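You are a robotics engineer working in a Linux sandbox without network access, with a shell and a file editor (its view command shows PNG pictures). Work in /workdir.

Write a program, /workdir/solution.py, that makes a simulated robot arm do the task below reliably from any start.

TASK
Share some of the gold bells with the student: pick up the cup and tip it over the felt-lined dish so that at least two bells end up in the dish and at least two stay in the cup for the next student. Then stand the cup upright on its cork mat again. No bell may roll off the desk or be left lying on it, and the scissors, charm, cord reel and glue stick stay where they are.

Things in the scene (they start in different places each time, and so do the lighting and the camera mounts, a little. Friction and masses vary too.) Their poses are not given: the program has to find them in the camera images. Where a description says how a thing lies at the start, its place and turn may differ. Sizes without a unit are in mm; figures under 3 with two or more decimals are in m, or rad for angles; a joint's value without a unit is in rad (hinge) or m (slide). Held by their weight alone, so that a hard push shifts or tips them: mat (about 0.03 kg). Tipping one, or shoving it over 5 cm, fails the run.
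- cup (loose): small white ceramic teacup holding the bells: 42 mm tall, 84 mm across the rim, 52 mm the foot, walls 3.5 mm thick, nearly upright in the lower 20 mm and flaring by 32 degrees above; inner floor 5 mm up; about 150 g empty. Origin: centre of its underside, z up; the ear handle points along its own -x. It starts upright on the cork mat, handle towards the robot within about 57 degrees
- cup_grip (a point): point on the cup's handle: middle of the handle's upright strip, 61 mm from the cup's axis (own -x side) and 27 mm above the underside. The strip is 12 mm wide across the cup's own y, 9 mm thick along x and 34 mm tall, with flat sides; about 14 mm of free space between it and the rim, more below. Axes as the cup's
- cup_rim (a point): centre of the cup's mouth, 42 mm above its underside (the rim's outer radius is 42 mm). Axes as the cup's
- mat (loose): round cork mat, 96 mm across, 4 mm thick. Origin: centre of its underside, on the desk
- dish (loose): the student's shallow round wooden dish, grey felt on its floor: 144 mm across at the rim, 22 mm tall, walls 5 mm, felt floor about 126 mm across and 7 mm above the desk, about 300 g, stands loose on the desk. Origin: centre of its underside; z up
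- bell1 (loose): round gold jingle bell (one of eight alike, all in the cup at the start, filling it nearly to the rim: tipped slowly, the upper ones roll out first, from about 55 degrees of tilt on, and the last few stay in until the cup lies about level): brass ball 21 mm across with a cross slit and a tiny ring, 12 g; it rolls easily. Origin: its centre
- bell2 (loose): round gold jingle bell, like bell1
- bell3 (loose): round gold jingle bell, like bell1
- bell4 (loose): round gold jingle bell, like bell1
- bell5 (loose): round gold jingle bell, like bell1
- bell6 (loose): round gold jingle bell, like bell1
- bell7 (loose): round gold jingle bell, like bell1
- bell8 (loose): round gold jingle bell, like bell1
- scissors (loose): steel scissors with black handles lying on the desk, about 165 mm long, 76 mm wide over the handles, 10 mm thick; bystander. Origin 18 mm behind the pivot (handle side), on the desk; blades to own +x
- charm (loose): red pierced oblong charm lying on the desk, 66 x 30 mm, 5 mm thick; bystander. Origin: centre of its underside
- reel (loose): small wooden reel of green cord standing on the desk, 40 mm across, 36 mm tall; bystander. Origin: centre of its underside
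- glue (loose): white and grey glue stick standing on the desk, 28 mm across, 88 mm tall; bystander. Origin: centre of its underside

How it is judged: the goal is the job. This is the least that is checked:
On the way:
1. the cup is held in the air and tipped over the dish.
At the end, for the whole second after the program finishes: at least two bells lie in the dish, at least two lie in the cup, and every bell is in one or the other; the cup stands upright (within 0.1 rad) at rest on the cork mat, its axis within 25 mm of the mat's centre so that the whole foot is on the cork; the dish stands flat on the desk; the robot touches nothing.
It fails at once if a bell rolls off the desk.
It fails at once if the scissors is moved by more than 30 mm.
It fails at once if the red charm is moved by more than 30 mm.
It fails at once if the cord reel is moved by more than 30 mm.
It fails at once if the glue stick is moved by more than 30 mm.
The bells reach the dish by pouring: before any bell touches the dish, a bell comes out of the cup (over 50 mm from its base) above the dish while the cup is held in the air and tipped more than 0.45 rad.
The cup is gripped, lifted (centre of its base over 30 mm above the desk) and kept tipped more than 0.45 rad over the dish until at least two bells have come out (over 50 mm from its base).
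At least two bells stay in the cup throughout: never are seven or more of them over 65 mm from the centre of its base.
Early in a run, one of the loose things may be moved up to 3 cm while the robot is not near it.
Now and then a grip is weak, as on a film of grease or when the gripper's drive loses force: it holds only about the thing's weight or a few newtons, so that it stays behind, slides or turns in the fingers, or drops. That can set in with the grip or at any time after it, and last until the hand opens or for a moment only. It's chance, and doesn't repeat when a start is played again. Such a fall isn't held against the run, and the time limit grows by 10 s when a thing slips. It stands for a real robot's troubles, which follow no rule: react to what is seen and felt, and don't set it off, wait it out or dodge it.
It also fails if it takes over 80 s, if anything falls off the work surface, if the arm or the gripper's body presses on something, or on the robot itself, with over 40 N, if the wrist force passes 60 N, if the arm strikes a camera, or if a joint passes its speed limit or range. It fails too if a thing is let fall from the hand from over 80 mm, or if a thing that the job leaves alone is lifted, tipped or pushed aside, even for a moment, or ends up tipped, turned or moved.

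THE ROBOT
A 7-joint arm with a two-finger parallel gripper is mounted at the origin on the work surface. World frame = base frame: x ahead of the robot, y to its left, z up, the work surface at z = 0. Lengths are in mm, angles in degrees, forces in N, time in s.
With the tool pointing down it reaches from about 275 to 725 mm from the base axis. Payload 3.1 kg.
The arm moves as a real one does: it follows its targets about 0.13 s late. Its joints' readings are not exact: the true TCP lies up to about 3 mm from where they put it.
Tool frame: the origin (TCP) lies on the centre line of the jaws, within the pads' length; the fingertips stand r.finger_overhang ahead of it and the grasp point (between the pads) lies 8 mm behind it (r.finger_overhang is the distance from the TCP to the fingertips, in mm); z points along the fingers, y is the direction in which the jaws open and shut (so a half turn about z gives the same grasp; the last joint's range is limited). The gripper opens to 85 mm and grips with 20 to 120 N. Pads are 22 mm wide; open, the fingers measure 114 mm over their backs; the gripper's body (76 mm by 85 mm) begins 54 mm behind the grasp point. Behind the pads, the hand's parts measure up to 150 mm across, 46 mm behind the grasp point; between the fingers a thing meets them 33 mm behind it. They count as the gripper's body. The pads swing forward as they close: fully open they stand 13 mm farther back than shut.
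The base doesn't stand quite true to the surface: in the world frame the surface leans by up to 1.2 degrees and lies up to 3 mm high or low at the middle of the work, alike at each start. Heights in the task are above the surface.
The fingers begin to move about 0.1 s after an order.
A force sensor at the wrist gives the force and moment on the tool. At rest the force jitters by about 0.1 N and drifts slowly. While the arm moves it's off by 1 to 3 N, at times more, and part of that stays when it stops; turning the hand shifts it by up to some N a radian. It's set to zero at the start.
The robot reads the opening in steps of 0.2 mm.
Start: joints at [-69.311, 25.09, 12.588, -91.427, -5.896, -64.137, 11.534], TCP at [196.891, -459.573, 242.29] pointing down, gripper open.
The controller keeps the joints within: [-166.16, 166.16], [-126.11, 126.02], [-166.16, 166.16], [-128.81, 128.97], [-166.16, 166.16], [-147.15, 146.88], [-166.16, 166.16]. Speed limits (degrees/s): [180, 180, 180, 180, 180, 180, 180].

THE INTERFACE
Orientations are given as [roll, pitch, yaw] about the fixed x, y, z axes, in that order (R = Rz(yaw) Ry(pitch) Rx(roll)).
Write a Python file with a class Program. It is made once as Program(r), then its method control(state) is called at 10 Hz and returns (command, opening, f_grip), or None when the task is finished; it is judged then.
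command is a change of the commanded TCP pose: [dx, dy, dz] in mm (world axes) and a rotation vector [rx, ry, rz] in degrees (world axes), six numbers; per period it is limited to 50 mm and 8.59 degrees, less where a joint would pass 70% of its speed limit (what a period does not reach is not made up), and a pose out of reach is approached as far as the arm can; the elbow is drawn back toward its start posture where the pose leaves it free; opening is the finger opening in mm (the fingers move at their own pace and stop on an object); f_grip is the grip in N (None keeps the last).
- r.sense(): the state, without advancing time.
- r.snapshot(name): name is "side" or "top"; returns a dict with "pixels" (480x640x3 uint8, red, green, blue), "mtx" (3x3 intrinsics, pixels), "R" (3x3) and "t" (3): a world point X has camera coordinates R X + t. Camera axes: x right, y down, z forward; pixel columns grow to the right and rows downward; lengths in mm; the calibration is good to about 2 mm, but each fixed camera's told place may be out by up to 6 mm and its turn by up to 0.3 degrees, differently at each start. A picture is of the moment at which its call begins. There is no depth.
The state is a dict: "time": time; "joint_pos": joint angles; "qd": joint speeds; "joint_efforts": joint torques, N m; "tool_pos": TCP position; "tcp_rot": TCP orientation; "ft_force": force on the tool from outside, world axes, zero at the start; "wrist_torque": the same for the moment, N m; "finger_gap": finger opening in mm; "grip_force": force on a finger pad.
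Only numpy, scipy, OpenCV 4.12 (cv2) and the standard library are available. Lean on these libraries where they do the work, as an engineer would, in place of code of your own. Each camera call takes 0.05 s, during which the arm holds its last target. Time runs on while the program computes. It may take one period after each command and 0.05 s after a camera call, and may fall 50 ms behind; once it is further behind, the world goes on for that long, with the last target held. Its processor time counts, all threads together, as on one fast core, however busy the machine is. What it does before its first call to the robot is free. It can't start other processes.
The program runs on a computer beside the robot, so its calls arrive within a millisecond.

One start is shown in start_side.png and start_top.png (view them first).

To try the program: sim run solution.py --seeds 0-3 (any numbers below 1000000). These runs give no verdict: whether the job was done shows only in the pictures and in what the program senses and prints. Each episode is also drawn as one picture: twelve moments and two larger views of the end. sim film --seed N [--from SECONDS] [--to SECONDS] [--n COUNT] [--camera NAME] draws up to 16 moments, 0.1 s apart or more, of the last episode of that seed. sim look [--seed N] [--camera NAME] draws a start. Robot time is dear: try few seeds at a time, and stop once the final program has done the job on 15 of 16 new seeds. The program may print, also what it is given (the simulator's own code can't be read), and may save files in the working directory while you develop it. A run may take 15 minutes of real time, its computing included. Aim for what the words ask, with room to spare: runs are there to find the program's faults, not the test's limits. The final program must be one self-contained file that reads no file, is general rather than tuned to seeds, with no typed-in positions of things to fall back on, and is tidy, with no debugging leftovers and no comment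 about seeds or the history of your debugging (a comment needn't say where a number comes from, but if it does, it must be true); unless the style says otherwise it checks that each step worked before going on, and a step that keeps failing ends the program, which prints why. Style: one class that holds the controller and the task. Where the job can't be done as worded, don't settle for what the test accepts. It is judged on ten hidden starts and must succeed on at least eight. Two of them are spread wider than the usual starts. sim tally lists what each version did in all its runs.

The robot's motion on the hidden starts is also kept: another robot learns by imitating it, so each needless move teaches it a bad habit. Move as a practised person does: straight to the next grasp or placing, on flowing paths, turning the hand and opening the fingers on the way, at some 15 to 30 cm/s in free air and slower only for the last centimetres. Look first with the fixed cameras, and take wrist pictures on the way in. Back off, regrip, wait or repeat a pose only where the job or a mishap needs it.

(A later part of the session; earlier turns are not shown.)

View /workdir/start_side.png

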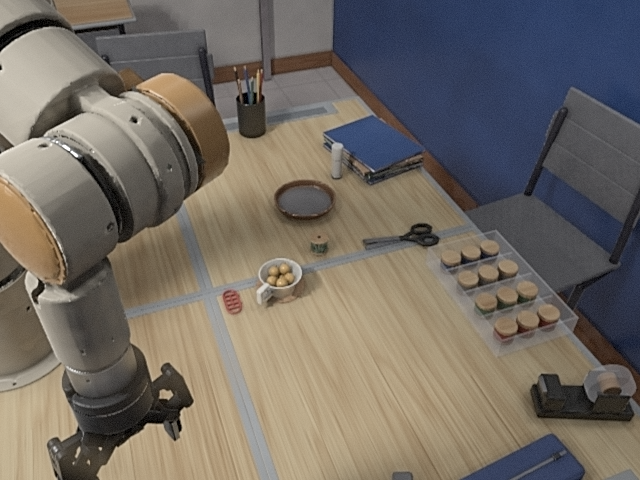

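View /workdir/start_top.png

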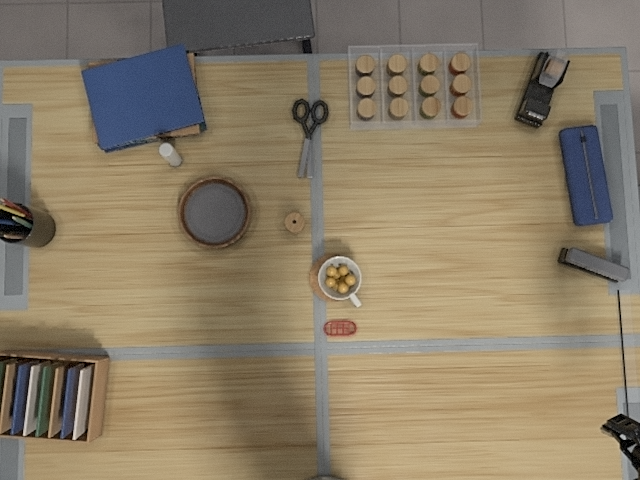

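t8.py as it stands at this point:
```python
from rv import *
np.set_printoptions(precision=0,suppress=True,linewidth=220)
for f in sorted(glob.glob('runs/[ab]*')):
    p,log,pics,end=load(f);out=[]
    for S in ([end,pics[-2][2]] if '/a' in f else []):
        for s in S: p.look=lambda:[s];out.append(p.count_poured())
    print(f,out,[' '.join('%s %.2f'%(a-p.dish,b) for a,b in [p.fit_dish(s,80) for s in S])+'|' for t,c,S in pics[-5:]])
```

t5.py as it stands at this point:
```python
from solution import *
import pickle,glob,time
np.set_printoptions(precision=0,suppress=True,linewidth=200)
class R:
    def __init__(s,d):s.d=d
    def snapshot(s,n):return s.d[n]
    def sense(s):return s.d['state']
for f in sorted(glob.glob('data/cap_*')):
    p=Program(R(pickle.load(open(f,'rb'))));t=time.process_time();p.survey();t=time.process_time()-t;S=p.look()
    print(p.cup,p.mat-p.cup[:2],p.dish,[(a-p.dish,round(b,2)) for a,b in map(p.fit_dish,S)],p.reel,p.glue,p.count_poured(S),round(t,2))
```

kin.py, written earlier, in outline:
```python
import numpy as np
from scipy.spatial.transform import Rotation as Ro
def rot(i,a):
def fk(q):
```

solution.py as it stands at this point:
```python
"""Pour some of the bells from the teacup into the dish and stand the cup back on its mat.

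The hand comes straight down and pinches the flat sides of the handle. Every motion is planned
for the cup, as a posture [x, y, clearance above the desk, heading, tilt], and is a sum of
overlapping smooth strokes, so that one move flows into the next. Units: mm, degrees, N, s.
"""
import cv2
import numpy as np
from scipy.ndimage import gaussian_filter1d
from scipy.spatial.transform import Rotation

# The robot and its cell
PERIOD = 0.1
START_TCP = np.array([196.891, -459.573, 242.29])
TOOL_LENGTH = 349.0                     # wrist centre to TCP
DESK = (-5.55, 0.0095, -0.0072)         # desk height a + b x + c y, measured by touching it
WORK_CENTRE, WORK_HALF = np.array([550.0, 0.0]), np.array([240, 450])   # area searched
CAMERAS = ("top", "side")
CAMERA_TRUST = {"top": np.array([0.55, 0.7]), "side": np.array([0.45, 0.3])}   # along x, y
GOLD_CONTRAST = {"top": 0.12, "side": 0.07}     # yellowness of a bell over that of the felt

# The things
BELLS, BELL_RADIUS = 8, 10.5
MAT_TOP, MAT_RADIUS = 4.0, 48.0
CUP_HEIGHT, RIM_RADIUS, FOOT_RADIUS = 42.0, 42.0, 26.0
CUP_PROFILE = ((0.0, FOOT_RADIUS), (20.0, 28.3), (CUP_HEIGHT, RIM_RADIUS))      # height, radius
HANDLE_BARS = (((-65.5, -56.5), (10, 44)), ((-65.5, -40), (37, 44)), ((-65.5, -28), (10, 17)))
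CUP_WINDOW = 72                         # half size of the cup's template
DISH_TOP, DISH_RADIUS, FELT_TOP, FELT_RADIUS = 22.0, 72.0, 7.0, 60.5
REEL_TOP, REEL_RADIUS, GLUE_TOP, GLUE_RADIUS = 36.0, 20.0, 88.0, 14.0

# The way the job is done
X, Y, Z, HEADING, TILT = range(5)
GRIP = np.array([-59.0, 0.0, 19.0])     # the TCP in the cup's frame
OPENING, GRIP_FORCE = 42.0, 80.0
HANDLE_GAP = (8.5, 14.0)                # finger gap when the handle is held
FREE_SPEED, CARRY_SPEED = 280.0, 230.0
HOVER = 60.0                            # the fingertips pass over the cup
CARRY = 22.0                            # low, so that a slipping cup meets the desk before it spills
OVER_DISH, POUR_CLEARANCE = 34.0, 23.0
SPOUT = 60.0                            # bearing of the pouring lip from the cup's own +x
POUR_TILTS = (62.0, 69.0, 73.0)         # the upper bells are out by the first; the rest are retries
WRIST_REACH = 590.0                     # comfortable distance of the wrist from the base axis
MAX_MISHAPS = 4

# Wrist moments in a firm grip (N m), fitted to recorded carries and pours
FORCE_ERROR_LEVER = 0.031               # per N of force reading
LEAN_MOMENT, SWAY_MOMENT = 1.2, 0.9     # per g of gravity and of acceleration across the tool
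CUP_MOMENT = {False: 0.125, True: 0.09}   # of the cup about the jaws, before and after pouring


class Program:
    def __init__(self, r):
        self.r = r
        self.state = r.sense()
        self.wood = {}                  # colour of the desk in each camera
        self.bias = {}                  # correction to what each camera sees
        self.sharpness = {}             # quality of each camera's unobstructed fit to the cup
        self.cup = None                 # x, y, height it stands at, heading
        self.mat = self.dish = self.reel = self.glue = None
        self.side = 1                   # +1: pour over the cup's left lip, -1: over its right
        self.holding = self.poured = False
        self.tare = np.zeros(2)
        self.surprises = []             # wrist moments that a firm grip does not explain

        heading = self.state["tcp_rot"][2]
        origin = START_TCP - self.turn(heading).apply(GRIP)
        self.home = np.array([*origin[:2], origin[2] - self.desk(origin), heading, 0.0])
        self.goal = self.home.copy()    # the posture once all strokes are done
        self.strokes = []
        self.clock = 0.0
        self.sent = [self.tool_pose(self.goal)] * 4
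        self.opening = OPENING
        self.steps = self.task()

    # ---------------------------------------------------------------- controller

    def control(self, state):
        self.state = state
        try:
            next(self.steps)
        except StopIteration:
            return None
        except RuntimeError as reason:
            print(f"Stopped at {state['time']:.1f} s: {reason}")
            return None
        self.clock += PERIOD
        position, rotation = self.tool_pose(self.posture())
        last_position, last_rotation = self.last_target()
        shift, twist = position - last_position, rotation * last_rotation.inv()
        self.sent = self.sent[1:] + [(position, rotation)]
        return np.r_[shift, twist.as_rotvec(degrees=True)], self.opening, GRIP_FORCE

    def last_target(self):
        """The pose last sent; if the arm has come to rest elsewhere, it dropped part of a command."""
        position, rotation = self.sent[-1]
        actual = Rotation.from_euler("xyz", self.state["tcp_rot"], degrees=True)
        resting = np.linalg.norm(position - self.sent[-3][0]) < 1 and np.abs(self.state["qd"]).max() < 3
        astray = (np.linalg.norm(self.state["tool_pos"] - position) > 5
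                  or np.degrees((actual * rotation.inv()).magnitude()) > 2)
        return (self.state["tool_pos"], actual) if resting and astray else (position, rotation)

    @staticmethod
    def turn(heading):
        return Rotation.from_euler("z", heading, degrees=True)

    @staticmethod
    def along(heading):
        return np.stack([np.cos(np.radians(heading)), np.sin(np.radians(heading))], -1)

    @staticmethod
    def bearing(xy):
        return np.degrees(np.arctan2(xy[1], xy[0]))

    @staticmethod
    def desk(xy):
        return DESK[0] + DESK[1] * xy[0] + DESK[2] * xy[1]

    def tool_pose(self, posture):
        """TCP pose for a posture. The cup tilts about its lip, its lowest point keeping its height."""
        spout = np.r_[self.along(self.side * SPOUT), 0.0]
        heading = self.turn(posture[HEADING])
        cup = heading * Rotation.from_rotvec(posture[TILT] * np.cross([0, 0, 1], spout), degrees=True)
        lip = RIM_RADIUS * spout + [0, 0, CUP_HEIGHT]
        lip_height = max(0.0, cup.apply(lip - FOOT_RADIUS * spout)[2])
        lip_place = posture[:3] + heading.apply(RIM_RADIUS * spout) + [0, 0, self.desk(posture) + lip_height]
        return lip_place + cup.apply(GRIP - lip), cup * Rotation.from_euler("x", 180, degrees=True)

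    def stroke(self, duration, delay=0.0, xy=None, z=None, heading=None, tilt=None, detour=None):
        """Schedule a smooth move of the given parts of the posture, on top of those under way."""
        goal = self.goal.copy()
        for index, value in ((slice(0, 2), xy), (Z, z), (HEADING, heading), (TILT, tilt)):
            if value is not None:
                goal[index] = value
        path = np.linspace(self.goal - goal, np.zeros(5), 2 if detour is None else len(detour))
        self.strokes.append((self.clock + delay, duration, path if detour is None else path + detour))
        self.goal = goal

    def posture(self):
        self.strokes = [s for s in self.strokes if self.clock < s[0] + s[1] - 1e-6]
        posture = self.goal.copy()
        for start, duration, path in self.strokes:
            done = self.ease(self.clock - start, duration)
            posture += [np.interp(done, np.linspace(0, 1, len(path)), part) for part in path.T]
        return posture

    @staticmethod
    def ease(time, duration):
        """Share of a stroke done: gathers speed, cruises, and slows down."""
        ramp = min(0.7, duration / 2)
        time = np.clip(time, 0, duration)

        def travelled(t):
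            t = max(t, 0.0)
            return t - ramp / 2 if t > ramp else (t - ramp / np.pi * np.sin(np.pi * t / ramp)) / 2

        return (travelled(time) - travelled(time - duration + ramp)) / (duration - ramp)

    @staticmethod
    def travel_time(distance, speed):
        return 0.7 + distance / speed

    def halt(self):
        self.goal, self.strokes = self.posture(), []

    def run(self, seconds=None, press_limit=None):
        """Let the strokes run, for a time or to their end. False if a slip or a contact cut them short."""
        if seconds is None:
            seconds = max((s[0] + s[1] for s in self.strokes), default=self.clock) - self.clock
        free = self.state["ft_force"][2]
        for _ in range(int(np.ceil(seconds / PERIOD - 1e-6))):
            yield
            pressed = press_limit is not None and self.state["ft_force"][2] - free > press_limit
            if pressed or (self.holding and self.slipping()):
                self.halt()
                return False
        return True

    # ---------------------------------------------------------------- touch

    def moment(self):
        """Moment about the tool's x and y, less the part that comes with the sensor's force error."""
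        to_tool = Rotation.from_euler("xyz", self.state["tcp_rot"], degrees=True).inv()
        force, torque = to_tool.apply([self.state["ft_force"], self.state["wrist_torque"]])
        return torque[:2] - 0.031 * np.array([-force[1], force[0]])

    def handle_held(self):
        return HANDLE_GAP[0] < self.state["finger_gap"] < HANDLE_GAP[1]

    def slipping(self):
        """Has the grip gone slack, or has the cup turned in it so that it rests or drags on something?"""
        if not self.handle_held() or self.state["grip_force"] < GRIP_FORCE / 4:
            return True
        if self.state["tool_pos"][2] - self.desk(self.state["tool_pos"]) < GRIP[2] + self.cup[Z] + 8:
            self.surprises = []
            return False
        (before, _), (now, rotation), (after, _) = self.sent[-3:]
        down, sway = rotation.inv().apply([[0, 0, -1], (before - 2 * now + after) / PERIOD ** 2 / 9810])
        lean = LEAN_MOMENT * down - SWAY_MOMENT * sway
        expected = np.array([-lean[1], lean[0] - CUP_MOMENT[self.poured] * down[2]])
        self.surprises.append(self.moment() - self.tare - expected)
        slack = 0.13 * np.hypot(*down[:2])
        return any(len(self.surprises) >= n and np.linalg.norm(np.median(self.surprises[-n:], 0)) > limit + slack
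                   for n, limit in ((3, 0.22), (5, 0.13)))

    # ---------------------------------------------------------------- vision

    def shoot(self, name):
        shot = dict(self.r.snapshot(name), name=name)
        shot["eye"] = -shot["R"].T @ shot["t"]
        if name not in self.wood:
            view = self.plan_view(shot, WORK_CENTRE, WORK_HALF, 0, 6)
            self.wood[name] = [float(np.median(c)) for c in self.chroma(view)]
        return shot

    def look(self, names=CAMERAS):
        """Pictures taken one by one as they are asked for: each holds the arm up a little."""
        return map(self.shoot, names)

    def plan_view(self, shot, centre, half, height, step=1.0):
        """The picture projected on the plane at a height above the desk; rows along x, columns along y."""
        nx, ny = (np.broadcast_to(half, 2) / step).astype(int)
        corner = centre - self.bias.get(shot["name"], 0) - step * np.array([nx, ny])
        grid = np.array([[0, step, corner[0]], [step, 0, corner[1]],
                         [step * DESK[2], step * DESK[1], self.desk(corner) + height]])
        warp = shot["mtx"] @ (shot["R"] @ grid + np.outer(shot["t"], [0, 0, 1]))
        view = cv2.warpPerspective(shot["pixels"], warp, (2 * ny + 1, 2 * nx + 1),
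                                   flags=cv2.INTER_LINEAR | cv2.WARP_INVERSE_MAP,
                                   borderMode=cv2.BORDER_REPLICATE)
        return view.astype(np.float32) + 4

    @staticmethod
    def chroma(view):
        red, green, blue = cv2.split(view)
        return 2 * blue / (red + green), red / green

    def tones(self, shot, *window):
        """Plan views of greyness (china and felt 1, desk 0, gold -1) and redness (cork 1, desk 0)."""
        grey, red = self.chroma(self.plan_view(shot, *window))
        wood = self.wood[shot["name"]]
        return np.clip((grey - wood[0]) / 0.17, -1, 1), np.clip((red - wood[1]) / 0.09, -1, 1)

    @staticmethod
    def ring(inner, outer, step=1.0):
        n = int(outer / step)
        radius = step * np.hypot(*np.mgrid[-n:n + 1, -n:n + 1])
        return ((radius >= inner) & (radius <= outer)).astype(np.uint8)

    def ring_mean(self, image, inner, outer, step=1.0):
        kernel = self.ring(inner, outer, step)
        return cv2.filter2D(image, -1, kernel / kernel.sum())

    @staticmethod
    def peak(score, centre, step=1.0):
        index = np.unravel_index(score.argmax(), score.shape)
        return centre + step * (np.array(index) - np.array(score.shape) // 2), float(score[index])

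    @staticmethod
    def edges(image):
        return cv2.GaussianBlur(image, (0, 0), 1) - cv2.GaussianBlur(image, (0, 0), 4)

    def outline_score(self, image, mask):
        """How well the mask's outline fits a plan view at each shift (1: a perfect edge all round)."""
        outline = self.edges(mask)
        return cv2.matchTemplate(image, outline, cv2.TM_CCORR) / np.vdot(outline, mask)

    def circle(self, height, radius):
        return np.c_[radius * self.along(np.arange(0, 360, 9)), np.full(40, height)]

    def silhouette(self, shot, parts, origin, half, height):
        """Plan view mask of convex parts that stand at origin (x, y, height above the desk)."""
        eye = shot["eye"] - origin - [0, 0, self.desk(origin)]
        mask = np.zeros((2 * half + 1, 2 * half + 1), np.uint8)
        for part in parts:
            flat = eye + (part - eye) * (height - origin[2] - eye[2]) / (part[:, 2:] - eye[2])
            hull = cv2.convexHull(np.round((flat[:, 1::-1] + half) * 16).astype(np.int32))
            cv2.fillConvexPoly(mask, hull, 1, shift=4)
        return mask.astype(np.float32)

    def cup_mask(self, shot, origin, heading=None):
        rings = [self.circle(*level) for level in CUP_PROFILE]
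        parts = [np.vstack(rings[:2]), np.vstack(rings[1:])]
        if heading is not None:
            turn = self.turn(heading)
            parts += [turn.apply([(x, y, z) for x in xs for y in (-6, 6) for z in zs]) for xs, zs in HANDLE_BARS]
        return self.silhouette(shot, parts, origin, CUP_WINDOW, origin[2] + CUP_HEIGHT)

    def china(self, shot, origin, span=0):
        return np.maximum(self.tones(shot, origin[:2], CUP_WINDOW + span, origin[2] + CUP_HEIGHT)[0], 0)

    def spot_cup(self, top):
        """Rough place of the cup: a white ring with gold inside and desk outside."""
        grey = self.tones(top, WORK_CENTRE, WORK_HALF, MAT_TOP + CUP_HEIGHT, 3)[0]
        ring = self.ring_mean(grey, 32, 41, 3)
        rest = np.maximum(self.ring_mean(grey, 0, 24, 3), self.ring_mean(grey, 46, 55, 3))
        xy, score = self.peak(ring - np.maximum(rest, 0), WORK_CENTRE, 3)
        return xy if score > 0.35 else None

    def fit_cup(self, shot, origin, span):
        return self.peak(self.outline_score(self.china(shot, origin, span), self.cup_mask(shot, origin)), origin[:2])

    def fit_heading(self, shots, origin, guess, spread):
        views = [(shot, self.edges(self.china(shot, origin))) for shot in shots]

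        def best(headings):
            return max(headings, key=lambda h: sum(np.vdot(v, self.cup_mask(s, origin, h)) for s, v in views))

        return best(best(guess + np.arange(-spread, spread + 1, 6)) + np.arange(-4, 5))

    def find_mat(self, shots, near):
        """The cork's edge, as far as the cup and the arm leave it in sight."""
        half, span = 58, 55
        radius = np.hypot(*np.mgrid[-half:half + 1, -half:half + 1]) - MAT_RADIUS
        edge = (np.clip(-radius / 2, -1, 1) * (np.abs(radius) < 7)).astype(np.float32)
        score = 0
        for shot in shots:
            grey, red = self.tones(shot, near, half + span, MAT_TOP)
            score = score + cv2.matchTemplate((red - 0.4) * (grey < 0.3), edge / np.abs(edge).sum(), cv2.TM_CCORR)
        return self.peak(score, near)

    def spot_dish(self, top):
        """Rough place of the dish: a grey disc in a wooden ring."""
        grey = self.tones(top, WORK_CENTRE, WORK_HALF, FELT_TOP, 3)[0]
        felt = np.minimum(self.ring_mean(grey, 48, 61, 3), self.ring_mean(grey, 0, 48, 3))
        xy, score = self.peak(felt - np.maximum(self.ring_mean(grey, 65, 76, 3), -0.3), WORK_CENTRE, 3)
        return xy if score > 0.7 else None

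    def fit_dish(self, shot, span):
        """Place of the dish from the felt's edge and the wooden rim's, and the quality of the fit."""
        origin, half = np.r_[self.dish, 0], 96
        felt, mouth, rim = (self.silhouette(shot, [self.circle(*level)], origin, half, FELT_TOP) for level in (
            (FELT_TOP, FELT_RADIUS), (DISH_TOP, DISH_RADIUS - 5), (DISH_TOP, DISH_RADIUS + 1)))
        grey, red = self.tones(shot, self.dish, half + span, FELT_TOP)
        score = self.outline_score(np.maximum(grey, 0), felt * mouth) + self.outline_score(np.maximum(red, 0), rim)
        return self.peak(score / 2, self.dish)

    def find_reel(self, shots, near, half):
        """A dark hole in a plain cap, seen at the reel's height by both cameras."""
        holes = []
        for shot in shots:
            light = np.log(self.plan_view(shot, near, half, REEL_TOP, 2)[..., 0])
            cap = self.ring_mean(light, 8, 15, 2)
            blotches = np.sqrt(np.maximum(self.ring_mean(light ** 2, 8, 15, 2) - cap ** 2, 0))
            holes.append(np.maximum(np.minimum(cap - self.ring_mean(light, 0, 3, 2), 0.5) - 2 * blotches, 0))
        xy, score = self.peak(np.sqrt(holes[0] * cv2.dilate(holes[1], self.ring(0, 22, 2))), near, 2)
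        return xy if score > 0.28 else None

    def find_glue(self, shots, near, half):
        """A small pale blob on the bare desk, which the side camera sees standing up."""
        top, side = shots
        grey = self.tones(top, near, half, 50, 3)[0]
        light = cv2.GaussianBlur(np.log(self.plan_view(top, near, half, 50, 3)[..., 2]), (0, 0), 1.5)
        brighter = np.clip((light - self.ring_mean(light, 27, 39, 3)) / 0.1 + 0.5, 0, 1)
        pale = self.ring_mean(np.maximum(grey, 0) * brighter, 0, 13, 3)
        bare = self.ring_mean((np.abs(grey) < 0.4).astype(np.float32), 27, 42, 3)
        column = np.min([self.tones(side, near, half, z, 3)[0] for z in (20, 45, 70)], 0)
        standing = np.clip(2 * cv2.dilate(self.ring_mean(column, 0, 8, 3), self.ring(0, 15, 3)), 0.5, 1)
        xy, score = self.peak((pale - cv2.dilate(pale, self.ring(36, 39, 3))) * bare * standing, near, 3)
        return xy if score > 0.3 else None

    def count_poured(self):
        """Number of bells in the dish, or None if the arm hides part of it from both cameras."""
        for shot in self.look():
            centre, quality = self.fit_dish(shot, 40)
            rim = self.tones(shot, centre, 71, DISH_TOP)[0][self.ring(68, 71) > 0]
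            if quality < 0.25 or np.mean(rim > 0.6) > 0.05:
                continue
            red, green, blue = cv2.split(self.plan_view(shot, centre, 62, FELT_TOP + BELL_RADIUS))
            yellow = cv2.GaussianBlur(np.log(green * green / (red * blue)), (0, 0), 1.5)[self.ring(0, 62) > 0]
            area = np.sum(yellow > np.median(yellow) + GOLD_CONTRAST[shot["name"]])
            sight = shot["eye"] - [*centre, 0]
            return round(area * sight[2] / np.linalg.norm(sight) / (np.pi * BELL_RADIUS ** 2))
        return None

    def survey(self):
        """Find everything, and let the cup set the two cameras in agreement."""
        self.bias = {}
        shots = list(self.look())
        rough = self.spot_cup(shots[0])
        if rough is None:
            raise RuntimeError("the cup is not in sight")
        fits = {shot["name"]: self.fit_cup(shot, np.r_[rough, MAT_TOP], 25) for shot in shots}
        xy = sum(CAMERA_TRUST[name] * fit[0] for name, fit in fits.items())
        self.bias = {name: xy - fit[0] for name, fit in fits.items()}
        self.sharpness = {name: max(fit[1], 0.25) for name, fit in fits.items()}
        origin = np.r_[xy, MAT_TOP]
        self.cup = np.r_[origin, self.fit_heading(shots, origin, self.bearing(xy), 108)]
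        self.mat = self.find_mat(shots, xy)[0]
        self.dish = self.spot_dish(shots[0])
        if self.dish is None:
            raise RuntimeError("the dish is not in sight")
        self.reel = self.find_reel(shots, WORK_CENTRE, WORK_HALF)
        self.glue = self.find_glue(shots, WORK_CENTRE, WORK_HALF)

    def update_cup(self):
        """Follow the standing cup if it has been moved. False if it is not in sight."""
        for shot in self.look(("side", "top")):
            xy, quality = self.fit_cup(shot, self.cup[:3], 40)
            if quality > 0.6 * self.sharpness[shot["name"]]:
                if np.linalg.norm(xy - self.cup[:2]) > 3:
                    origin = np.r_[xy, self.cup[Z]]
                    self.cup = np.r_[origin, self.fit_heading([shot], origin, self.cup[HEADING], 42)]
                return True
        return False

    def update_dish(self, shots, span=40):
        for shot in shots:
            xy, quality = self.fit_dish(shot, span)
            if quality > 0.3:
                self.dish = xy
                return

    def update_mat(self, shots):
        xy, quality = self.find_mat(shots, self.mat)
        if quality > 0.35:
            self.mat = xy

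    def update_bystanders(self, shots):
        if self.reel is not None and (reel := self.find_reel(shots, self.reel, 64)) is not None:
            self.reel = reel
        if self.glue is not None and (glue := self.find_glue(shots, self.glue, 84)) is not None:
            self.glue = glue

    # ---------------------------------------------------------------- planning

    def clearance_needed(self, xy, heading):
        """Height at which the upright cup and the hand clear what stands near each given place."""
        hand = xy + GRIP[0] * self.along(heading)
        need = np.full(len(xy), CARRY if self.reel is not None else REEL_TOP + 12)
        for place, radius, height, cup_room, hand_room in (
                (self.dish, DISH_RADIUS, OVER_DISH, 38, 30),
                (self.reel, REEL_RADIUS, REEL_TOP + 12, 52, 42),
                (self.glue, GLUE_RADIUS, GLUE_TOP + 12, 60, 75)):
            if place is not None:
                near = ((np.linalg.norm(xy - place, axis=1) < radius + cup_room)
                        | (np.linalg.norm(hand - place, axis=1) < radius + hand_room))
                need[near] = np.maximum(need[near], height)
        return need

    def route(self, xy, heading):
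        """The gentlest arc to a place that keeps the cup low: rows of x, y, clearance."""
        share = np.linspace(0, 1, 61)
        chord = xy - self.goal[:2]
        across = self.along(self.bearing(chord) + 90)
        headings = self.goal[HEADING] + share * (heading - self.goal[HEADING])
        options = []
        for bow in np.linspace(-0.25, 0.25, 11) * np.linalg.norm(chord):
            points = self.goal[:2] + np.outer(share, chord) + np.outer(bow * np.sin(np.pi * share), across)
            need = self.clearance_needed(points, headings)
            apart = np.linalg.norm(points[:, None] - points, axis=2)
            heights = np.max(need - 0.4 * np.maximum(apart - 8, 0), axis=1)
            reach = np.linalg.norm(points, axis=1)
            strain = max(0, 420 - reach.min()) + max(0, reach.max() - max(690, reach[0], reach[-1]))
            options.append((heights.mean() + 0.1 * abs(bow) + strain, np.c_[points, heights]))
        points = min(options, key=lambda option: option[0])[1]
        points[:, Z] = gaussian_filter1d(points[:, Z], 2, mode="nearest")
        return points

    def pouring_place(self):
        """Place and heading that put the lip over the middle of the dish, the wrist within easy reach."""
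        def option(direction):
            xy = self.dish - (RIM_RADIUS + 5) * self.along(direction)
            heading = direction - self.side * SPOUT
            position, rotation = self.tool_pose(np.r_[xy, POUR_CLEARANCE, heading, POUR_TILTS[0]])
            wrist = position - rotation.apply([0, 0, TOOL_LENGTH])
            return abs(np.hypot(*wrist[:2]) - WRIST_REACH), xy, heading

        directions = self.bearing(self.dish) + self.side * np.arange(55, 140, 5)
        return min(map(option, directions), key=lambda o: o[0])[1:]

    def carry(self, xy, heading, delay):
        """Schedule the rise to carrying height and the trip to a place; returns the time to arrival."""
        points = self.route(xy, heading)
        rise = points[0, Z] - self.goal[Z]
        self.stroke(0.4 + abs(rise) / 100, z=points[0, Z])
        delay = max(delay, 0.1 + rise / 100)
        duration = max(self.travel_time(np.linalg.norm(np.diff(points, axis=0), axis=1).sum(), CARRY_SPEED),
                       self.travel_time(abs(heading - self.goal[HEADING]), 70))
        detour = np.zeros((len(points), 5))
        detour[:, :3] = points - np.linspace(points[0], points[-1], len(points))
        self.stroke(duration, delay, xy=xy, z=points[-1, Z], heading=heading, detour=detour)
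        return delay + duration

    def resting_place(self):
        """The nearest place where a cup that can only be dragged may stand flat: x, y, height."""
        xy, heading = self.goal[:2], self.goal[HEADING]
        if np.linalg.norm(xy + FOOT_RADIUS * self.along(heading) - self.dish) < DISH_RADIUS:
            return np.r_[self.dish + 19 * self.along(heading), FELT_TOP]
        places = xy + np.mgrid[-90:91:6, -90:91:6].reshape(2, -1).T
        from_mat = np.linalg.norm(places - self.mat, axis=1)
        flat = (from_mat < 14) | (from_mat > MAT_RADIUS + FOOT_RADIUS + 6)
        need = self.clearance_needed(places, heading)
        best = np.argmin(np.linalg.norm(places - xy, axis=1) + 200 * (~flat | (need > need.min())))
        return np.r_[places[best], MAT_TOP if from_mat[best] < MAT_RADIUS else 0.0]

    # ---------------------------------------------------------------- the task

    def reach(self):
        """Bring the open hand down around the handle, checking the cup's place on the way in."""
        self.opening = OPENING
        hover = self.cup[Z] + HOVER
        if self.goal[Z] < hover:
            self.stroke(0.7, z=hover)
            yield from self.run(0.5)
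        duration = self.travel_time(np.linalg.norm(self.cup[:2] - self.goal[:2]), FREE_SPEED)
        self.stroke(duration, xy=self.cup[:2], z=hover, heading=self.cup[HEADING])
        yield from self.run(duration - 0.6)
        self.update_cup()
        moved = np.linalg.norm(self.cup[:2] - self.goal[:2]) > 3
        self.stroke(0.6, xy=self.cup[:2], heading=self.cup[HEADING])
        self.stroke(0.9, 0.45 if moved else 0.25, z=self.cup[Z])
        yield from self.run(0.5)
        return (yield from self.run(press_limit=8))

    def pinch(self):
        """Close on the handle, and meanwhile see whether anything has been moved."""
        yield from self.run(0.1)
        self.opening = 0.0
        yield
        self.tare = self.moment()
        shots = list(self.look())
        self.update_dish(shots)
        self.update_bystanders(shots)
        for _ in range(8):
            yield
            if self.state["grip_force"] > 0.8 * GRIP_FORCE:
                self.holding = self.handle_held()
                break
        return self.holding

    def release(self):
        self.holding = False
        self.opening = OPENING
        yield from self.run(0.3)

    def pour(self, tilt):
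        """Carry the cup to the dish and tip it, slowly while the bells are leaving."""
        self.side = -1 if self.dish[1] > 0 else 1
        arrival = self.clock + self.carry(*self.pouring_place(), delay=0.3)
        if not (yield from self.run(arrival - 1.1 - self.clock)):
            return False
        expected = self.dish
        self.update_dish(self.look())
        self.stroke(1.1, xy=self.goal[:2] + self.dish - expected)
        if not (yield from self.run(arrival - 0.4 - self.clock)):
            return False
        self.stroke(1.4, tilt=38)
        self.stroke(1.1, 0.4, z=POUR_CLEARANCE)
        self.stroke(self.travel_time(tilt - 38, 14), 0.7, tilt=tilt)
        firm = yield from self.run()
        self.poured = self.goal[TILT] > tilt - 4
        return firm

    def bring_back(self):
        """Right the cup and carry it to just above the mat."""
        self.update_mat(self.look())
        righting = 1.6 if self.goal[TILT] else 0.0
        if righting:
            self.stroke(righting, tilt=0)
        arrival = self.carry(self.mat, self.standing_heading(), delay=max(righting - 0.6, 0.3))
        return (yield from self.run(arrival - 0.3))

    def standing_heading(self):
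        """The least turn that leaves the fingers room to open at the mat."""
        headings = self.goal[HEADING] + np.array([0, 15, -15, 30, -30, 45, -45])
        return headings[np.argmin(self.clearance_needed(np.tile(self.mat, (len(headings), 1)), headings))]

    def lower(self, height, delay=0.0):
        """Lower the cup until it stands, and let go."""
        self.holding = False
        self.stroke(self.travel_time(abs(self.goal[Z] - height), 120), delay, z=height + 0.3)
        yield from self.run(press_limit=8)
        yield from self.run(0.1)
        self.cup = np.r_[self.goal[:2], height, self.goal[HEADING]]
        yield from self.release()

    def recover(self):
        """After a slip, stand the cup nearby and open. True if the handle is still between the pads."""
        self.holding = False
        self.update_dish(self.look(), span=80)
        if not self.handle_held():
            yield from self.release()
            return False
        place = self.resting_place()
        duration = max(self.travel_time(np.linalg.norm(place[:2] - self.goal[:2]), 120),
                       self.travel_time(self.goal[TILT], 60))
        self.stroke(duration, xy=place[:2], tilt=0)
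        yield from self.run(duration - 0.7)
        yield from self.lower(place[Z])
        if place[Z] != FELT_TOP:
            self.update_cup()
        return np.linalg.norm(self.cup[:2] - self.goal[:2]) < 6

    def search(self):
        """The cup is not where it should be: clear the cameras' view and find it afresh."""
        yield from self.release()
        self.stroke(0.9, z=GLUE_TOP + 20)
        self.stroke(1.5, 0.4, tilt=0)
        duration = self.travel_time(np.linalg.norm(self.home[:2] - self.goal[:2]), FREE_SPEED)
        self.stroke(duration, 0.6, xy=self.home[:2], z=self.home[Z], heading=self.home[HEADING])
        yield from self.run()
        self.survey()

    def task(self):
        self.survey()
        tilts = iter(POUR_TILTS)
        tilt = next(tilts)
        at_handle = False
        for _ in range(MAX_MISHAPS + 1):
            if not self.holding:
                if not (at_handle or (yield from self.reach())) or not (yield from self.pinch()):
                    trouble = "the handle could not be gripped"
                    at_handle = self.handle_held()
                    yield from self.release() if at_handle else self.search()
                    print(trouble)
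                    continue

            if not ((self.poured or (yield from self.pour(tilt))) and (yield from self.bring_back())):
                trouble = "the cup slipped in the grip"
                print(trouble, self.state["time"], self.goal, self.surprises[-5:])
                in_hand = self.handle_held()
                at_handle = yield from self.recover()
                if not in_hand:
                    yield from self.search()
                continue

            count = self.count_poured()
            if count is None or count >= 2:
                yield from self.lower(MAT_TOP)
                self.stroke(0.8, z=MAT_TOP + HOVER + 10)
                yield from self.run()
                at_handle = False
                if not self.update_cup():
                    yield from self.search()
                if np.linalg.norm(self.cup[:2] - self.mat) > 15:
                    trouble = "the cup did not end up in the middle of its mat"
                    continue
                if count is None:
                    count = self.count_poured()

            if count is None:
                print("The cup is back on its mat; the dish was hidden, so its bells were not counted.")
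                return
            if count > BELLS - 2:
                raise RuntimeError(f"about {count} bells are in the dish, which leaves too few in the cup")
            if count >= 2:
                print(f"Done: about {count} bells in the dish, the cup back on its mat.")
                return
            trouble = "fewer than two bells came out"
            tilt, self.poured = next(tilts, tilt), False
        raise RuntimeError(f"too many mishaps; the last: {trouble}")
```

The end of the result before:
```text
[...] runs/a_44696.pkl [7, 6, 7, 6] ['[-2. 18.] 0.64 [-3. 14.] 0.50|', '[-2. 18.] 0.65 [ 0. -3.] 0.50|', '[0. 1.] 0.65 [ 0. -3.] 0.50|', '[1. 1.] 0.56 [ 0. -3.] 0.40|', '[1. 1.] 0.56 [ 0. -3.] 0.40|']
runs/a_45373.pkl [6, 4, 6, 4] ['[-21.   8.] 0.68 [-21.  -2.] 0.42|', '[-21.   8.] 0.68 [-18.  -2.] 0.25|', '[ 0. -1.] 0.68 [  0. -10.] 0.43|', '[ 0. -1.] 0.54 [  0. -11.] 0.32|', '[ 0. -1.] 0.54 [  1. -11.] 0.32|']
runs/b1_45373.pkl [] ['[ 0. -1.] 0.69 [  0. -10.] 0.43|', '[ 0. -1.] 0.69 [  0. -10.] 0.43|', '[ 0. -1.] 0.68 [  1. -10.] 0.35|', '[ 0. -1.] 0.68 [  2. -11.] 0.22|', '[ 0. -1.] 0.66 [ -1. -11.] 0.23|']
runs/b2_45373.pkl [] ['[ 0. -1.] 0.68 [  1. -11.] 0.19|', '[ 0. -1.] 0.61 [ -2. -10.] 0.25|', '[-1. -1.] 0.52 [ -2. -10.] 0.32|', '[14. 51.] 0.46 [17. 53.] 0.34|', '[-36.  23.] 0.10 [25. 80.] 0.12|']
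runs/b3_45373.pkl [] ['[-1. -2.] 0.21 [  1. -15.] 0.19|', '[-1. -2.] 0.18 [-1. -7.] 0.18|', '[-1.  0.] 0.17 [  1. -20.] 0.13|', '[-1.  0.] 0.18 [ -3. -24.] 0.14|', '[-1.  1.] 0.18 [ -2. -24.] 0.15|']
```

```bash
cd /workdir; cat > ed.py <<'E'
s=open('solution.py').read()
def rep(a,b):
    global s
    assert s.count(a)==1,a
    s=s.replace(a,b)
def between(a,b,new):
    global s
    i=s.index(a);j=s.index(b,i) if b else len(s);s=s[:i]+new+s[j:]
def save(): open('solution.py','w').write(s)
E
python3 - <<'E'
from ed import *
rep('"top": 0.12, "side": 0.07','"top": 0.16, "side": 0.075')
rep("            if quality > 0.3:\n","            if quality > 0.27:\n")
between("    def spot_cup","    def fit_cup",'''    def spot_cup(self, top):
        """Rough place of the cup: a white ring with gold inside and desk outside."""
        grey = self.tones(top, WORK_CENTRE, WORK_HALF, MAT_TOP + CUP_HEIGHT, 3)[0]
        ring = self.ring_mean(grey, 32, 41, 3)
        rest = np.maximum(self.ring_mean(grey, 0, 20, 3), self.ring_mean(grey, 46, 55, 3))
        xy, score = self.peak(ring - np.maximum(rest, 0), WORK_CENTRE, 3)
        if score < 0.45:
            raise RuntimeError("no upright cup is in sight")
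        return xy

''')
rep("        return xy if score > 0.7 else None\n","""        if score < 0.7:
            raise RuntimeError("the dish is not in sight")
        return xy
""")
between("        self.bias = {}\n        shots","        xy = sum(CAMERA",'''        shots = list(self.look())
        rough = np.r_[self.spot_cup(shots[0]), MAT_TOP]
        fits = {shot["name"]: self.fit_cup(shot, rough, 25) for shot in shots}
''')
rep('''        if self.dish is None:
            raise RuntimeError("the dish is not in sight")
''','')
between("    def recover","    def task",'''    def recover(self):
        """After a slip, stand the cup nearby and open. True if the pads are still around the handle."""
        self.holding = False
        yield from self.run(0.2)
        self.update_dish(self.look(), span=90)
        if not self.handle_held():
            yield from self.search()
            return False
        place = self.resting_place()
        duration = max(self.travel_time(np.linalg.norm(place[:2] - self.goal[:2]), 120),
                       self.travel_time(self.goal[TILT], 60))
        self.stroke(duration, xy=place[:2], tilt=0)
        yield from self.run(duration - 0.7)
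        yield from self.lower(place[Z])
        if place[Z] != FELT_TOP:        # the cup does not stand out against the felt
            self.update_cup()
        return np.linalg.norm(self.cup[:2] - self.goal[:2]) < 6

    def search(self):
        """Find the cup again: where it last stood or, with the arm out of the cameras' way, anywhere."""
        yield from self.release()
        self.stroke(0.8, z=max(self.goal[Z], MAT_TOP + HOVER))
        self.stroke(self.travel_time(self.goal[TILT], 60), tilt=0)
        yield from self.run()
        if self.update_cup():
            return
        duration = self.travel_time(np.linalg.norm(self.home[:2] - self.goal[:2]), FREE_SPEED)
        self.stroke(1.2, z=self.home[Z])
        self.stroke(duration, 0.3, xy=self.home[:2], heading=self.home[HEADING])
        yield from self.run()
        shots = list(self.look())
        xy = self.fit_cup(shots[0], np.r_[self.spot_cup(shots[0]), MAT_TOP], 10)[0]
        origin = np.r_[xy, MAT_TOP if np.linalg.norm(xy - self.mat) < MAT_RADIUS else 0.0]
        self.cup = np.r_[origin, self.fit_heading(shots, origin, self.bearing(xy), 108)]

''')
rep('''                in_hand = self.handle_held()
                at_handle = yield from self.recover()
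                if not in_hand:
                    yield from self.search()
''','''                at_handle = yield from self.recover()
''')
save()
E
python3 t8.py | cut -c1-40 | head -6; python3 t5.py | wc -l
cat > iksim.py <<'E'
from solution import *
import kin,sys
np.set_printoptions(precision=0,suppress=True,linewidth=200)
class R:
    def sense(s):return {'tcp_rot':[180,0,-66.76]}
class S(Program):
    def survey(s):pass
    def look(s,n=0):return []
    def update_cup(s):return True
    def update_mat(s,x):pass
    def update_bystanders(s,x):pass
    def count_poured(s):return 5
    def slipping(s):return False
    def last_target(s):return s.sent[-1]
def trial(seed):
    g=np.random.default_rng(seed);sg=g.choice([-1,1]);p=S(R())
    while 1:
        c=np.array([g.uniform(410,680),sg*g.uniform(40,320)]);d=np.array([g.uniform(390,710),-sg*g.uniform(30,390)])
        p.reel=np.array([g.uniform(490,700),g.uniform(-100,60)]);p.glue=np.array([g.uniform(670,745),g.uniform(200,340)])
        N=np.linalg.norm
        if N(c-d)>160 and N(c)<720 and N(d)<750 and min(N(c-p.reel),N(c-p.glue))>90 and min(N(d-p.reel),N(d-p.glue))>100:break
    p.cup=np.r_[c,4,p.bearing(c)+g.uniform(-78,78)];p.mat=c+5;p.dish=d;q=kin.Q0;Q=[q];zs=[];err=0;h0=p.cup[3]-p.bearing(c);low=1e9;t=0
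    while 1:
        P,Rm=p.sent[-1]
        st=dict(time=t,tool_pos=P,tcp_rot=Rm.as_euler('xyz',degrees=True),ft_force=np.zeros(3),wrist_torque=np.zeros(3),finger_gap=11,grip_force=80);t+=.1
        if p.control(st) is None:break
        P,Rm=p.sent[-1];q=kin.ik(q,P,Rm.as_matrix(),.05,3);Q.append(q);f=kin.fk(q);err=max(err,N(f[0]-P));low=min(low,f[3][3:6,2].min())
        if p.holding:zs.append(p.posture()[2])
    Q=np.degrees(Q);lim=np.array([166,126,166,128.8,166,147,166])
    return seed,c,round(h0),d,'margin',(lim-np.abs(Q).max(0)),'q6max',round(Q[:,5].max()),'speed',round(np.abs(np.diff(Q,axis=0)).max()/18,2),round(err),'low',round(low),'z',round(max(zs)),round(t,1)
if __name__=='__main__':
    from multiprocessing import Pool
    r=Pool(4).map(trial,range(200))
    for x in r:
        if x[5].min()<5 or x[9]>.6 or x[7]>-8 or x[10]>0 or x[14]>60:print(*x)
    print(np.percentile([x[9] for x in r],[50,90,100])*100,min(x[12] for x in r),np.percentile([x[14] for x in r],[50,75,90]))
E
OMP_NUM_THREADS=1 python3 iksim.py | grep -v ^Done
```

```text
runs/a_42931.pkl [5, None, 5, None] ['[-
runs/a_43035.pkl [6, 5, 6, 5] ['[-17.   
runs/a_43933.pkl [5, None, 5, None] ['[ 
runs/a_44071.pkl [7, 6, None, 6] ['[-16.
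runs/a_44696.pkl [6, 6, 6, 6] ['[-2. 18.
runs/a_45373.pkl [5, 4, 5, 4] ['[-21.   
0
0 [483.  51.] 68 [ 395. -323.] margin [ 97.  53. 136.   1. 134.  68. 119.] q6max -22 speed 0.36 0 low 217 z 34 15.1
1 [667. -80.] -74 [694. 142.] margin [ 97.  61. 112.  27. 139.  73.  70.] q6max -37 speed 0.47 0 low 245 z 100 13.9
2 [491. 268.] 25 [ 419. -246.] margin [ 97.  54. 136.  -6. 136.  59.  95.] q6max -20 speed 0.42 0 low 223 z 34 17.0
3 [441. 150.] 23 [ 555. -185.] margin [ 97.  52. 142.  -8. 121.  76. 136.] q6max -20 speed 0.37 0 low 213 z 34 15.1
4 [548. 313.] 7 [ 416. -249.] margin [ 97.  55. 134.  -2. 135.  59.  92.] q6max -21 speed 0.42 0 low 224 z 34 17.6
5 [543. 229.] 58 [ 409. -230.] margin [ 97.  54. 130.   0. 134.  62. 102.] q6max -19 speed 0.41 0 low 222 z 34 16.5
10 [466. 272.] 71 [ 438. -215.] margin [ 97.  53. 130.  -7. 133.  65. 104.] q6max -20 speed 0.39 0 low 219 z 34 16.7
11 [ 545. -208.] 19 [399.  83.] margin [ 97.  65. 133.  -4. 144.  62. 139.] q6max -15 speed 0.44 0 low 242 z 34 14.0
16 [454. 151.] -18 [ 479. -374.] margin [ 97.  52. 146.  -6. 117.  80. 119.] q6max -21 speed 0.39 0 low 213 z 34 16.6
17 [414. 111.] 17 [583. -60.] margin [ 97.  53. 145. -10. 120.  75. 135.] q6max -14 speed 0.37 0 low 214 z 34 13.8
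18 [604. 119.] -59 [ 416. -379.] margin [ 97.  55. 145.   5. 121.  70.  82.] q6max -22 speed 0.36 0 low 218 z 34 16.9
19 [660. 117.] 65 [ 409. -142.] margin [ 97.  56. 126.   1. 132.  58. 113.] q6max -19 speed 0.46 0 low 228 z 48 15.8
20 [535.  74.] -8 [ 557. -177.] margin [ 97.  53. 145.   5. 119.  75. 132.] q6max -30 speed 0.38 0 low 215 z 48 14.2
22 [464.  65.] 9 [ 599. -195.] margin [ 97.  51. 145.  -3. 114.  83. 138.] q6max -20 speed 0.41 0 low 212 z 34 14.3
26 [473.  59.] -51 [ 618. -323.] margin [ 97.  51. 129.   3.  98.  81.  89.] q6max -24 speed 0.53 0 low 214 z 34 15.3
28 [649. 254.] 44 [400. -48.] margin [ 97.  58. 127.  -3. 133.  61. 114.] q6max -16 speed 0.46 0 low 230 z 34 16.2
29 [474. 261.] -12 [ 588. -384.] margin [ 97.  47. 137.  -7. 106.  81. 122.] q6max -28 speed 0.51 0 low 210 z 34 18.2
31 [428. 228.] -31 [ 541. -274.] margin [ 97.  53. 144. -10. 116.  80. 103.] q6max -22 speed 0.4 0 low 214 z 48 16.8
32 [565. 146.] -6 [ 493. -277.] margin [ 97.  53. 141.   5. 123.  71. 130.] q6max -30 speed 0.35 0 low 216 z 34 15.9
33 [563. 294.] 3 [ 471. -242.] margin [ 97.  54. 135.  -0. 128.  70. 113.] q6max -24 speed 0.35 0 low 218 z 34 17.4
40 [597. 304.] 36 [ 409. -279.] margin [ 97.  54. 129.   2. 135.  64.  96.] q6max -23 speed 0.39 0 low 220 z 34 18.1
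43 [422.  46.] -8 [ 659. -241.] margin [ 97.  49. 133.  -6. 101.  81. 125.] q6max -14 speed 0.52 0 low 212 z 34 14.8
44 [576. 307.] 63 [ 522. -368.] margin [ 97.  48. 126.   1. 120.  83. 122.] q6max -34 speed 0.39 0 low 208 z 34 18.6
45 [553. 254.] 27 [ 650. -214.] margin [ 97.  47. 134.  -0. 110.  83. 126.] q6max -36 speed 0.45 0 low 209 z 34 16.7
46 [431. 116.] 39 [ 589. -366.] margin [ 97.  47. 141.  -8. 111.  83. 121.] q6max -18 speed 0.44 0 low 208 z 34 16.4
50 [476. 166.] 32 [ 496. -308.] margin [ 97.  51. 139.  -5. 123.  77. 131.] q6max -25 speed 0.37 0 low 213 z 34 16.2
52 [565. 185.] 70 [ 392. -228.] margin [ 97.  55. 129.   4. 134.  59. 100.] q6max -21 speed 0.43 0 low 225 z 34 16.2
55 [547. 315.] 14 [ 509. -185.] margin [ 97.  53. 134.  -2. 127.  69. 118.] q6max -29 speed 0.34 0 low 217 z 34 17.0
57 [ 536. -276.] -25 [499. 172.] margin [ 97.  62. 124.   3. 149.  69. 120.] q6max -19 speed 0.42 0 low 242 z 34 15.1
59 [440. 137.] -41 [502. -99.] margin [ 97.  57. 149.  -5. 126.  64.  95.] q6max -19 speed 0.38 0 low 223 z 34 14.1
60 [ 496. -230.] -45 [397. 234.] margin [ 97.  62. 124.  -1. 144.  61. 100.] q6max -19 speed 0.43 0 low 241 z 34 15.1
64 [419. 157.] 44 [ 568. -280.] margin [ 97.  49. 140. -10. 118.  83. 126.] q6max -19 speed 0.4 0 low 210 z 34 16.1
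67 [444. 184.] 64 [ 485. -245.] margin [ 97.  52. 135.  -7. 130.  70. 123.] q6max -23 speed 0.34 0 low 215 z 34 15.9
71 [552. 253.] -72 [ 593. -104.] margin [ 97.  55. 138.   4. 112.  78.  67.] q6max -39 speed 0.4 0 low 216 z 34 15.8
72 [412. 105.] 71 [ 427. -288.] margin [ 97.  52. 137.  -8. 133.  67. 116.] q6max -19 speed 0.36 0 low 217 z 34 15.2
75 [451. 226.] -76 [ 609. -366.] margin [ 97.  50. 128.  -3.  99.  79.  61.] q6max -27 speed 0.51 0 low 212 z 34 17.6
76 [504.  93.] -42 [ 408. -147.] margin [ 97.  59. 149.  -2. 138.  56.  96.] q6max -18 speed 0.47 0 low 234 z 34 14.2
79 [ 429. -298.] 19 [401.  61.] margin [ 97.  65. 133.  -4. 148.  62. 126.] q6max -15 speed 0.44 0 low 242 z 34 13.7
80 [415.  50.] -54 [ 580. -241.] margin [ 97.  54. 135.  -3. 109.  82.  85.] q6max -16 speed 0.42 0 low 215 z 34 14.6
83 [422. 216.] 15 [ 488. -153.] margin [ 97.  54. 141. -11. 130.  66. 123.] q6max -20 speed 0.37 0 low 220 z 34 15.5
85 [537. 170.] 4 [ 543. -347.] margin [ 97.  50. 140.   1. 115.  83. 136.] q6max -32 speed 0.4 0 low 210 z 34 16.7
86 [457. 212.] -25 [ 509. -163.] margin [ 97.  55. 144.  -7. 125.  68. 111.] q6max -23 speed 0.35 0 low 220 z 34 15.6
89 [618. 245.] -50 [ 396. -224.] margin [ 97.  58. 139.   2. 136.  57.  90.] q6max -21 speed 0.45 0 low 230 z 34 17.1
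91 [565.  94.] -68 [ 658. -349.] margin [ 97.  47. 118.  11.  89.  65.  73.] q6max -32 speed 0.68 0 low 217 z 48 16.3
94 [ 623. -242.] 74 [405. 149.] margin [ 97.  63. 127.   3. 133.  59. 110.] q6max -19 speed 0.43 0 low 242 z 34 15.2
97 [ 527. -185.] 29 [703.  95.] margin [ 97.  62. 117.  18. 137.  72.  92.] q6max -34 speed 0.49 0 low 245 z 100 14.2
98 [ 524. -120.] -55 [674. 149.] margin [ 97.  61. 115.  18. 142.  78.  87.] q6max -32 speed 0.44 0 low 244 z 99 14.0
99 [563. 183.] 17 [ 701. -251.] margin [ 97.  41. 126.   3. 101.  65. 109.] q6max -27 speed 0.64 0 low 212 z 34 16.7
103 [471.  91.] -10 [ 665. -339.] margin [ 97.  43. 123.  -2.  97.  64. 110.] q6max -22 speed 0.66 0 low 214 z 48 16.0
106 [421.  74.] -69 [ 539. -377.] margin [ 97.  53. 133.  -2. 105.  83.  70.] q6max -17 speed 0.44 0 low 214 z 34 15.9
109 [446. 165.] -67 [ 596. -227.] margin [ 97.  54. 134.  -3. 108.  81.  70.] q6max -19 speed 0.41 0 low 214 z 34 16.0
110 [548. 240.] -8 [ 551. -116.] margin [ 97.  54. 139.   1. 122.  71. 128.] q6max -33 speed 0.36 0 low 216 z 34 15.6
112 [ 638. -264.] 35 [396.  58.] margin [ 97.  65. 134.  -3. 138.  63. 143.] q6max -15 speed 0.44 0 low 242 z 34 14.8
115 [573. 192.] -11 [653. -30.] margin [ 97.  52. 138.   4. 108.  83. 128.] q6max -38 speed 0.44 0 low 212 z 34 14.5
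120 [ 425. -110.] 23 [599. 238.] margin [ 97.  61. 121.   1. 141.  83. 108.] q6max -17 speed 0.4 0 low 243 z 34 14.5
122 [457. 146.] 66 [ 457. -326.] margin [ 97.  51. 135.  -5. 128.  74. 121.] q6max -22 speed 0.35 0 low 213 z 34 16.2
123 [ 425. -102.] 61 [449.  93.] margin [ 97.  63. 133.   2. 141.  60. 124.] q6max -19 speed 0.41 0 low 242 z 34 12.8
124 [622. 311.] -24 [ 629. -266.] margin [ 97.  49. 134.   5. 107.  83. 113.] q6max -40 speed 0.46 0 low 210 z 34 17.9
125 [ 543. -149.] -59 [447.  66.] margin [ 97.  63. 123.  -2. 142.  62.  85.] q6max -20 speed 0.44 0 low 243 z 34 13.4
126 [ 444. -258.] 35 [423.  67.] margin [ 97.  64. 133.   1. 146.  60. 130.] q6max -18 speed 0.43 0 low 242 z 34 13.5
127 [467. 124.] -71 [ 681. -144.] margin [ 97.  52. 124.   1.  94.  81.  69.] q6max -24 speed 0.53 0 low 215 z 34 14.9
128 [537. 161.] -14 [519. -59.] margin [ 97.  55. 142.   2. 127.  64. 125.] q6max -31 speed 0.38 0 low 221 z 34 14.1
129 [473. 291.] -33 [ 676. -309.] margin [ 97.  43. 123.  -6.  96.  65. 102.] q6max -29 speed 0.66 0 low 215 z 34 18.1
130 [431. 126.] -78 [ 520. -301.] margin [ 97.  55. 137.  -2. 112.  78.  61.] q6max -20 speed 0.41 0 low 217 z 34 15.7
131 [ 572. -189.] 59 [438.  59.] margin [ 97.  63. 133.   5. 138.  58. 125.] q6max -21 speed 0.43 0 low 243 z 34 13.8
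132 [627. 249.] -33 [ 672. -331.] margin [ 97.  43. 121.   8.  96.  63. 107.] q6max -30 speed 0.65 0 low 214 z 48 17.7
133 [548. 141.] 17 [ 574. -245.] margin [ 97.  50. 139.   3. 116.  83. 136.] q6max -34 speed 0.41 0 low 211 z 48 15.9
134 [546. 192.] -24 [ 640. -139.] margin [ 97.  52. 138.   2. 108.  83. 114.] q6max -36 speed 0.44 0 low 212 z 34 15.4
136 [429.  73.] 48 [ 509. -331.] margin [ 97.  50. 141.  -6. 121.  82. 129.] q6max -18 speed 0.39 0 low 211 z 34 15.3
140 [578. 238.] 75 [ 461. -248.] margin [ 97.  52. 126.   3. 132.  66. 111.] q6max -27 speed 0.36 0 low 216 z 34 16.8
142 [430. -94.] 51 [584. 306.] margin [ 97.  62. 122.   1. 138.  83. 103.] q6max -19 speed 0.42 0 low 242 z 34 14.9
143 [444. 138.] -5 [ 642. -143.] margin [ 97.  51. 140.  -7. 109.  83. 132.] q6max -19 speed 0.43 0 low 212 z 34 14.9
144 [ 426. -124.] -54 [419. 136.] margin [ 97.  63. 124.  -5. 142.  59.  90.] q6max -17 speed 0.43 0 low 242 z 34 13.3
145 [483. 284.] 64 [ 457. -347.] margin [ 97.  50. 130.  -6. 127.  73. 108.] q6max -23 speed 0.34 0 low 212 z 34 18.0
146 [512. 159.] -67 [ 499. -356.] margin [ 97.  54. 140.   3. 113.  77.  73.] q6max -21 speed 0.39 0 low 215 z 34 16.8
150 [494. 206.] 12 [ 585. -360.] margin [ 97.  48. 139.  -4. 110.  83. 126.] q6max -29 speed 0.45 0 low 209 z 34 17.3
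151 [507. 239.] -4 [ 611. -200.] margin [ 97.  51. 140.  -3. 113.  83. 132.] q6max -25 speed 0.4 0 low 211 z 48 16.4
152 [480.  54.] 24 [ 562. -225.] margin [ 97.  52. 143.  -0. 118.  81. 137.] q6max -23 speed 0.39 0 low 212 z 34 14.3
156 [411.  67.] -65 [ 413. -122.] margin [ 97.  59. 153.  -5. 137.  55.  74.] q6max -17 speed 0.47 0 low 236 z 34 13.3
157 [589. -98.] 44 [411. 177.] margin [ 97.  62. 131.   4. 139.  57. 139.] q6max -20 speed 0.43 0 low 241 z 34 14.4
159 [501.  68.] 69 [417. -88.] margin [ 97.  56. 134.   1. 136.  58. 117.] q6max -19 speed 0.46 0 low 228 z 34 14.0
160 [ 535. -159.] -59 [441. 125.] margin [ 97.  63. 122.  -2. 142.  62.  85.] q6max -20 speed 0.43 0 low 242 z 34 13.7
162 [513. 148.] -58 [483. -45.] margin [ 97.  57. 148.   3. 131.  57.  81.] q6max -25 speed 0.43 0 low 228 z 48 14.1
164 [506. 143.] -67 [442. -93.] margin [ 97.  59. 149.  -2. 134.  57.  72.] q6max -20 speed 0.45 0 low 232 z 34 14.2
165 [453. 234.] 1 [708. -76.] margin [ 97.  48. 133.  -8. 102.  79. 124.] q6max -25 speed 0.51 0 low 210 z 48 16.0
166 [456. 237.] 68 [ 464. -369.] margin [ 97.  49. 132.  -7. 125.  77. 116.] q6max -23 speed 0.36 0 low 210 z 34 17.7
170 [444.  79.] -47 [651. -63.] margin [ 97.  54. 131.  -2. 103.  83.  91.] q6max -20 speed 0.44 0 low 214 z 34 13.9
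173 [547. 118.] 70 [ 547. -152.] margin [ 97.  51. 131.   4. 126.  73. 117.] q6max -33 speed 0.35 0 low 213 z 34 14.4
174 [450. -56.] 14 [594. 288.] margin [ 97.  62. 119.   1. 139.  83. 101.] q6max -18 speed 0.42 0 low 243 z 34 14.6
175 [498. 240.] 59 [ 638. -365.] margin [ 97.  42. 132.  -4. 108.  70. 111.] q6max -33 speed 0.54 0 low 207 z 34 17.9
176 [ 499. -189.] 28 [413. 250.] margin [ 97.  62. 129.   4. 145.  62. 128.] q6max -19 speed 0.42 0 low 241 z 48 15.1
177 [495. 206.] 22 [ 562. -325.] margin [ 97.  49. 138.  -4. 114.  83. 130.] q6max -21 speed 0.43 0 low 210 z 34 17.2
178 [423.  41.] -40 [ 633. -130.] margin [ 97.  53. 133.  -3. 105.  83.  99.] q6max -16 speed 0.45 0 low 215 z 34 14.0
180 [ 590. -195.] -47 [456.  94.] margin [ 97.  62. 125.   1. 144.  61.  98.] q6max -22 speed 0.42 0 low 242 z 34 14.0
182 [496. 173.] 74 [ 485. -314.] margin [ 97.  50. 131.  -1. 126.  79. 114.] q6max -23 speed 0.37 0 low 211 z 34 16.5
183 [557. 298.] 12 [ 500. -367.] margin [ 97.  50. 134.  -1. 119.  80. 119.] q6max -31 speed 0.38 0 low 211 z 34 18.5
186 [ 648. -283.] 16 [679. 131.] margin [ 97.  61. 118.  32. 139.  78.  95.] q6max -43 speed 0.45 0 low 245 z 99 15.0
187 [505. 181.] -71 [ 487. -337.] margin [ 97.  54. 142.   3. 116.  73.  68.] q6max -26 speed 0.37 0 low 216 z 34 16.7
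191 [ 439. -301.] -28 [405.  83.] margin [ 97.  65. 128.  -7. 149.  62. 118.] q6max -14 speed 0.44 0 low 242 z 34 13.9
193 [478. 237.] 43 [432. -54.] margin [ 97.  56. 135.  -6. 137.  57. 111.] q6max -19 speed 0.46 0 low 229 z 34 14.9
196 [ 523. -244.] 72 [686.  70.] margin [ 97.  62. 121.  23. 137.  77.  97.] q6max -36 speed 0.45 0 low 245 z 100 14.3
197 [445. 279.] -57 [416. -43.] margin [ 97.  60. 144.  -7. 139.  57.  77.] q6max -15 speed 0.47 0 low 236 z 34 15.3
[42. 47. 68.] 207 [34. 34. 48.]
Traceback (most recent call last):
  File "/workdir/t5.py", line 10, in <module>
    print(p.cup,p.mat-p.cup[:2],p.dish,[(a-p.dish,round(b,2)) for a,b in map(p.fit_dish,S)],p.reel,p.glue,p.count_poured(S),round(t,2))
                                                                         ~~~^^^^^^^^^^^^^^
TypeError: Program.fit_dish() missing 1 required positional argument: 'span'
```

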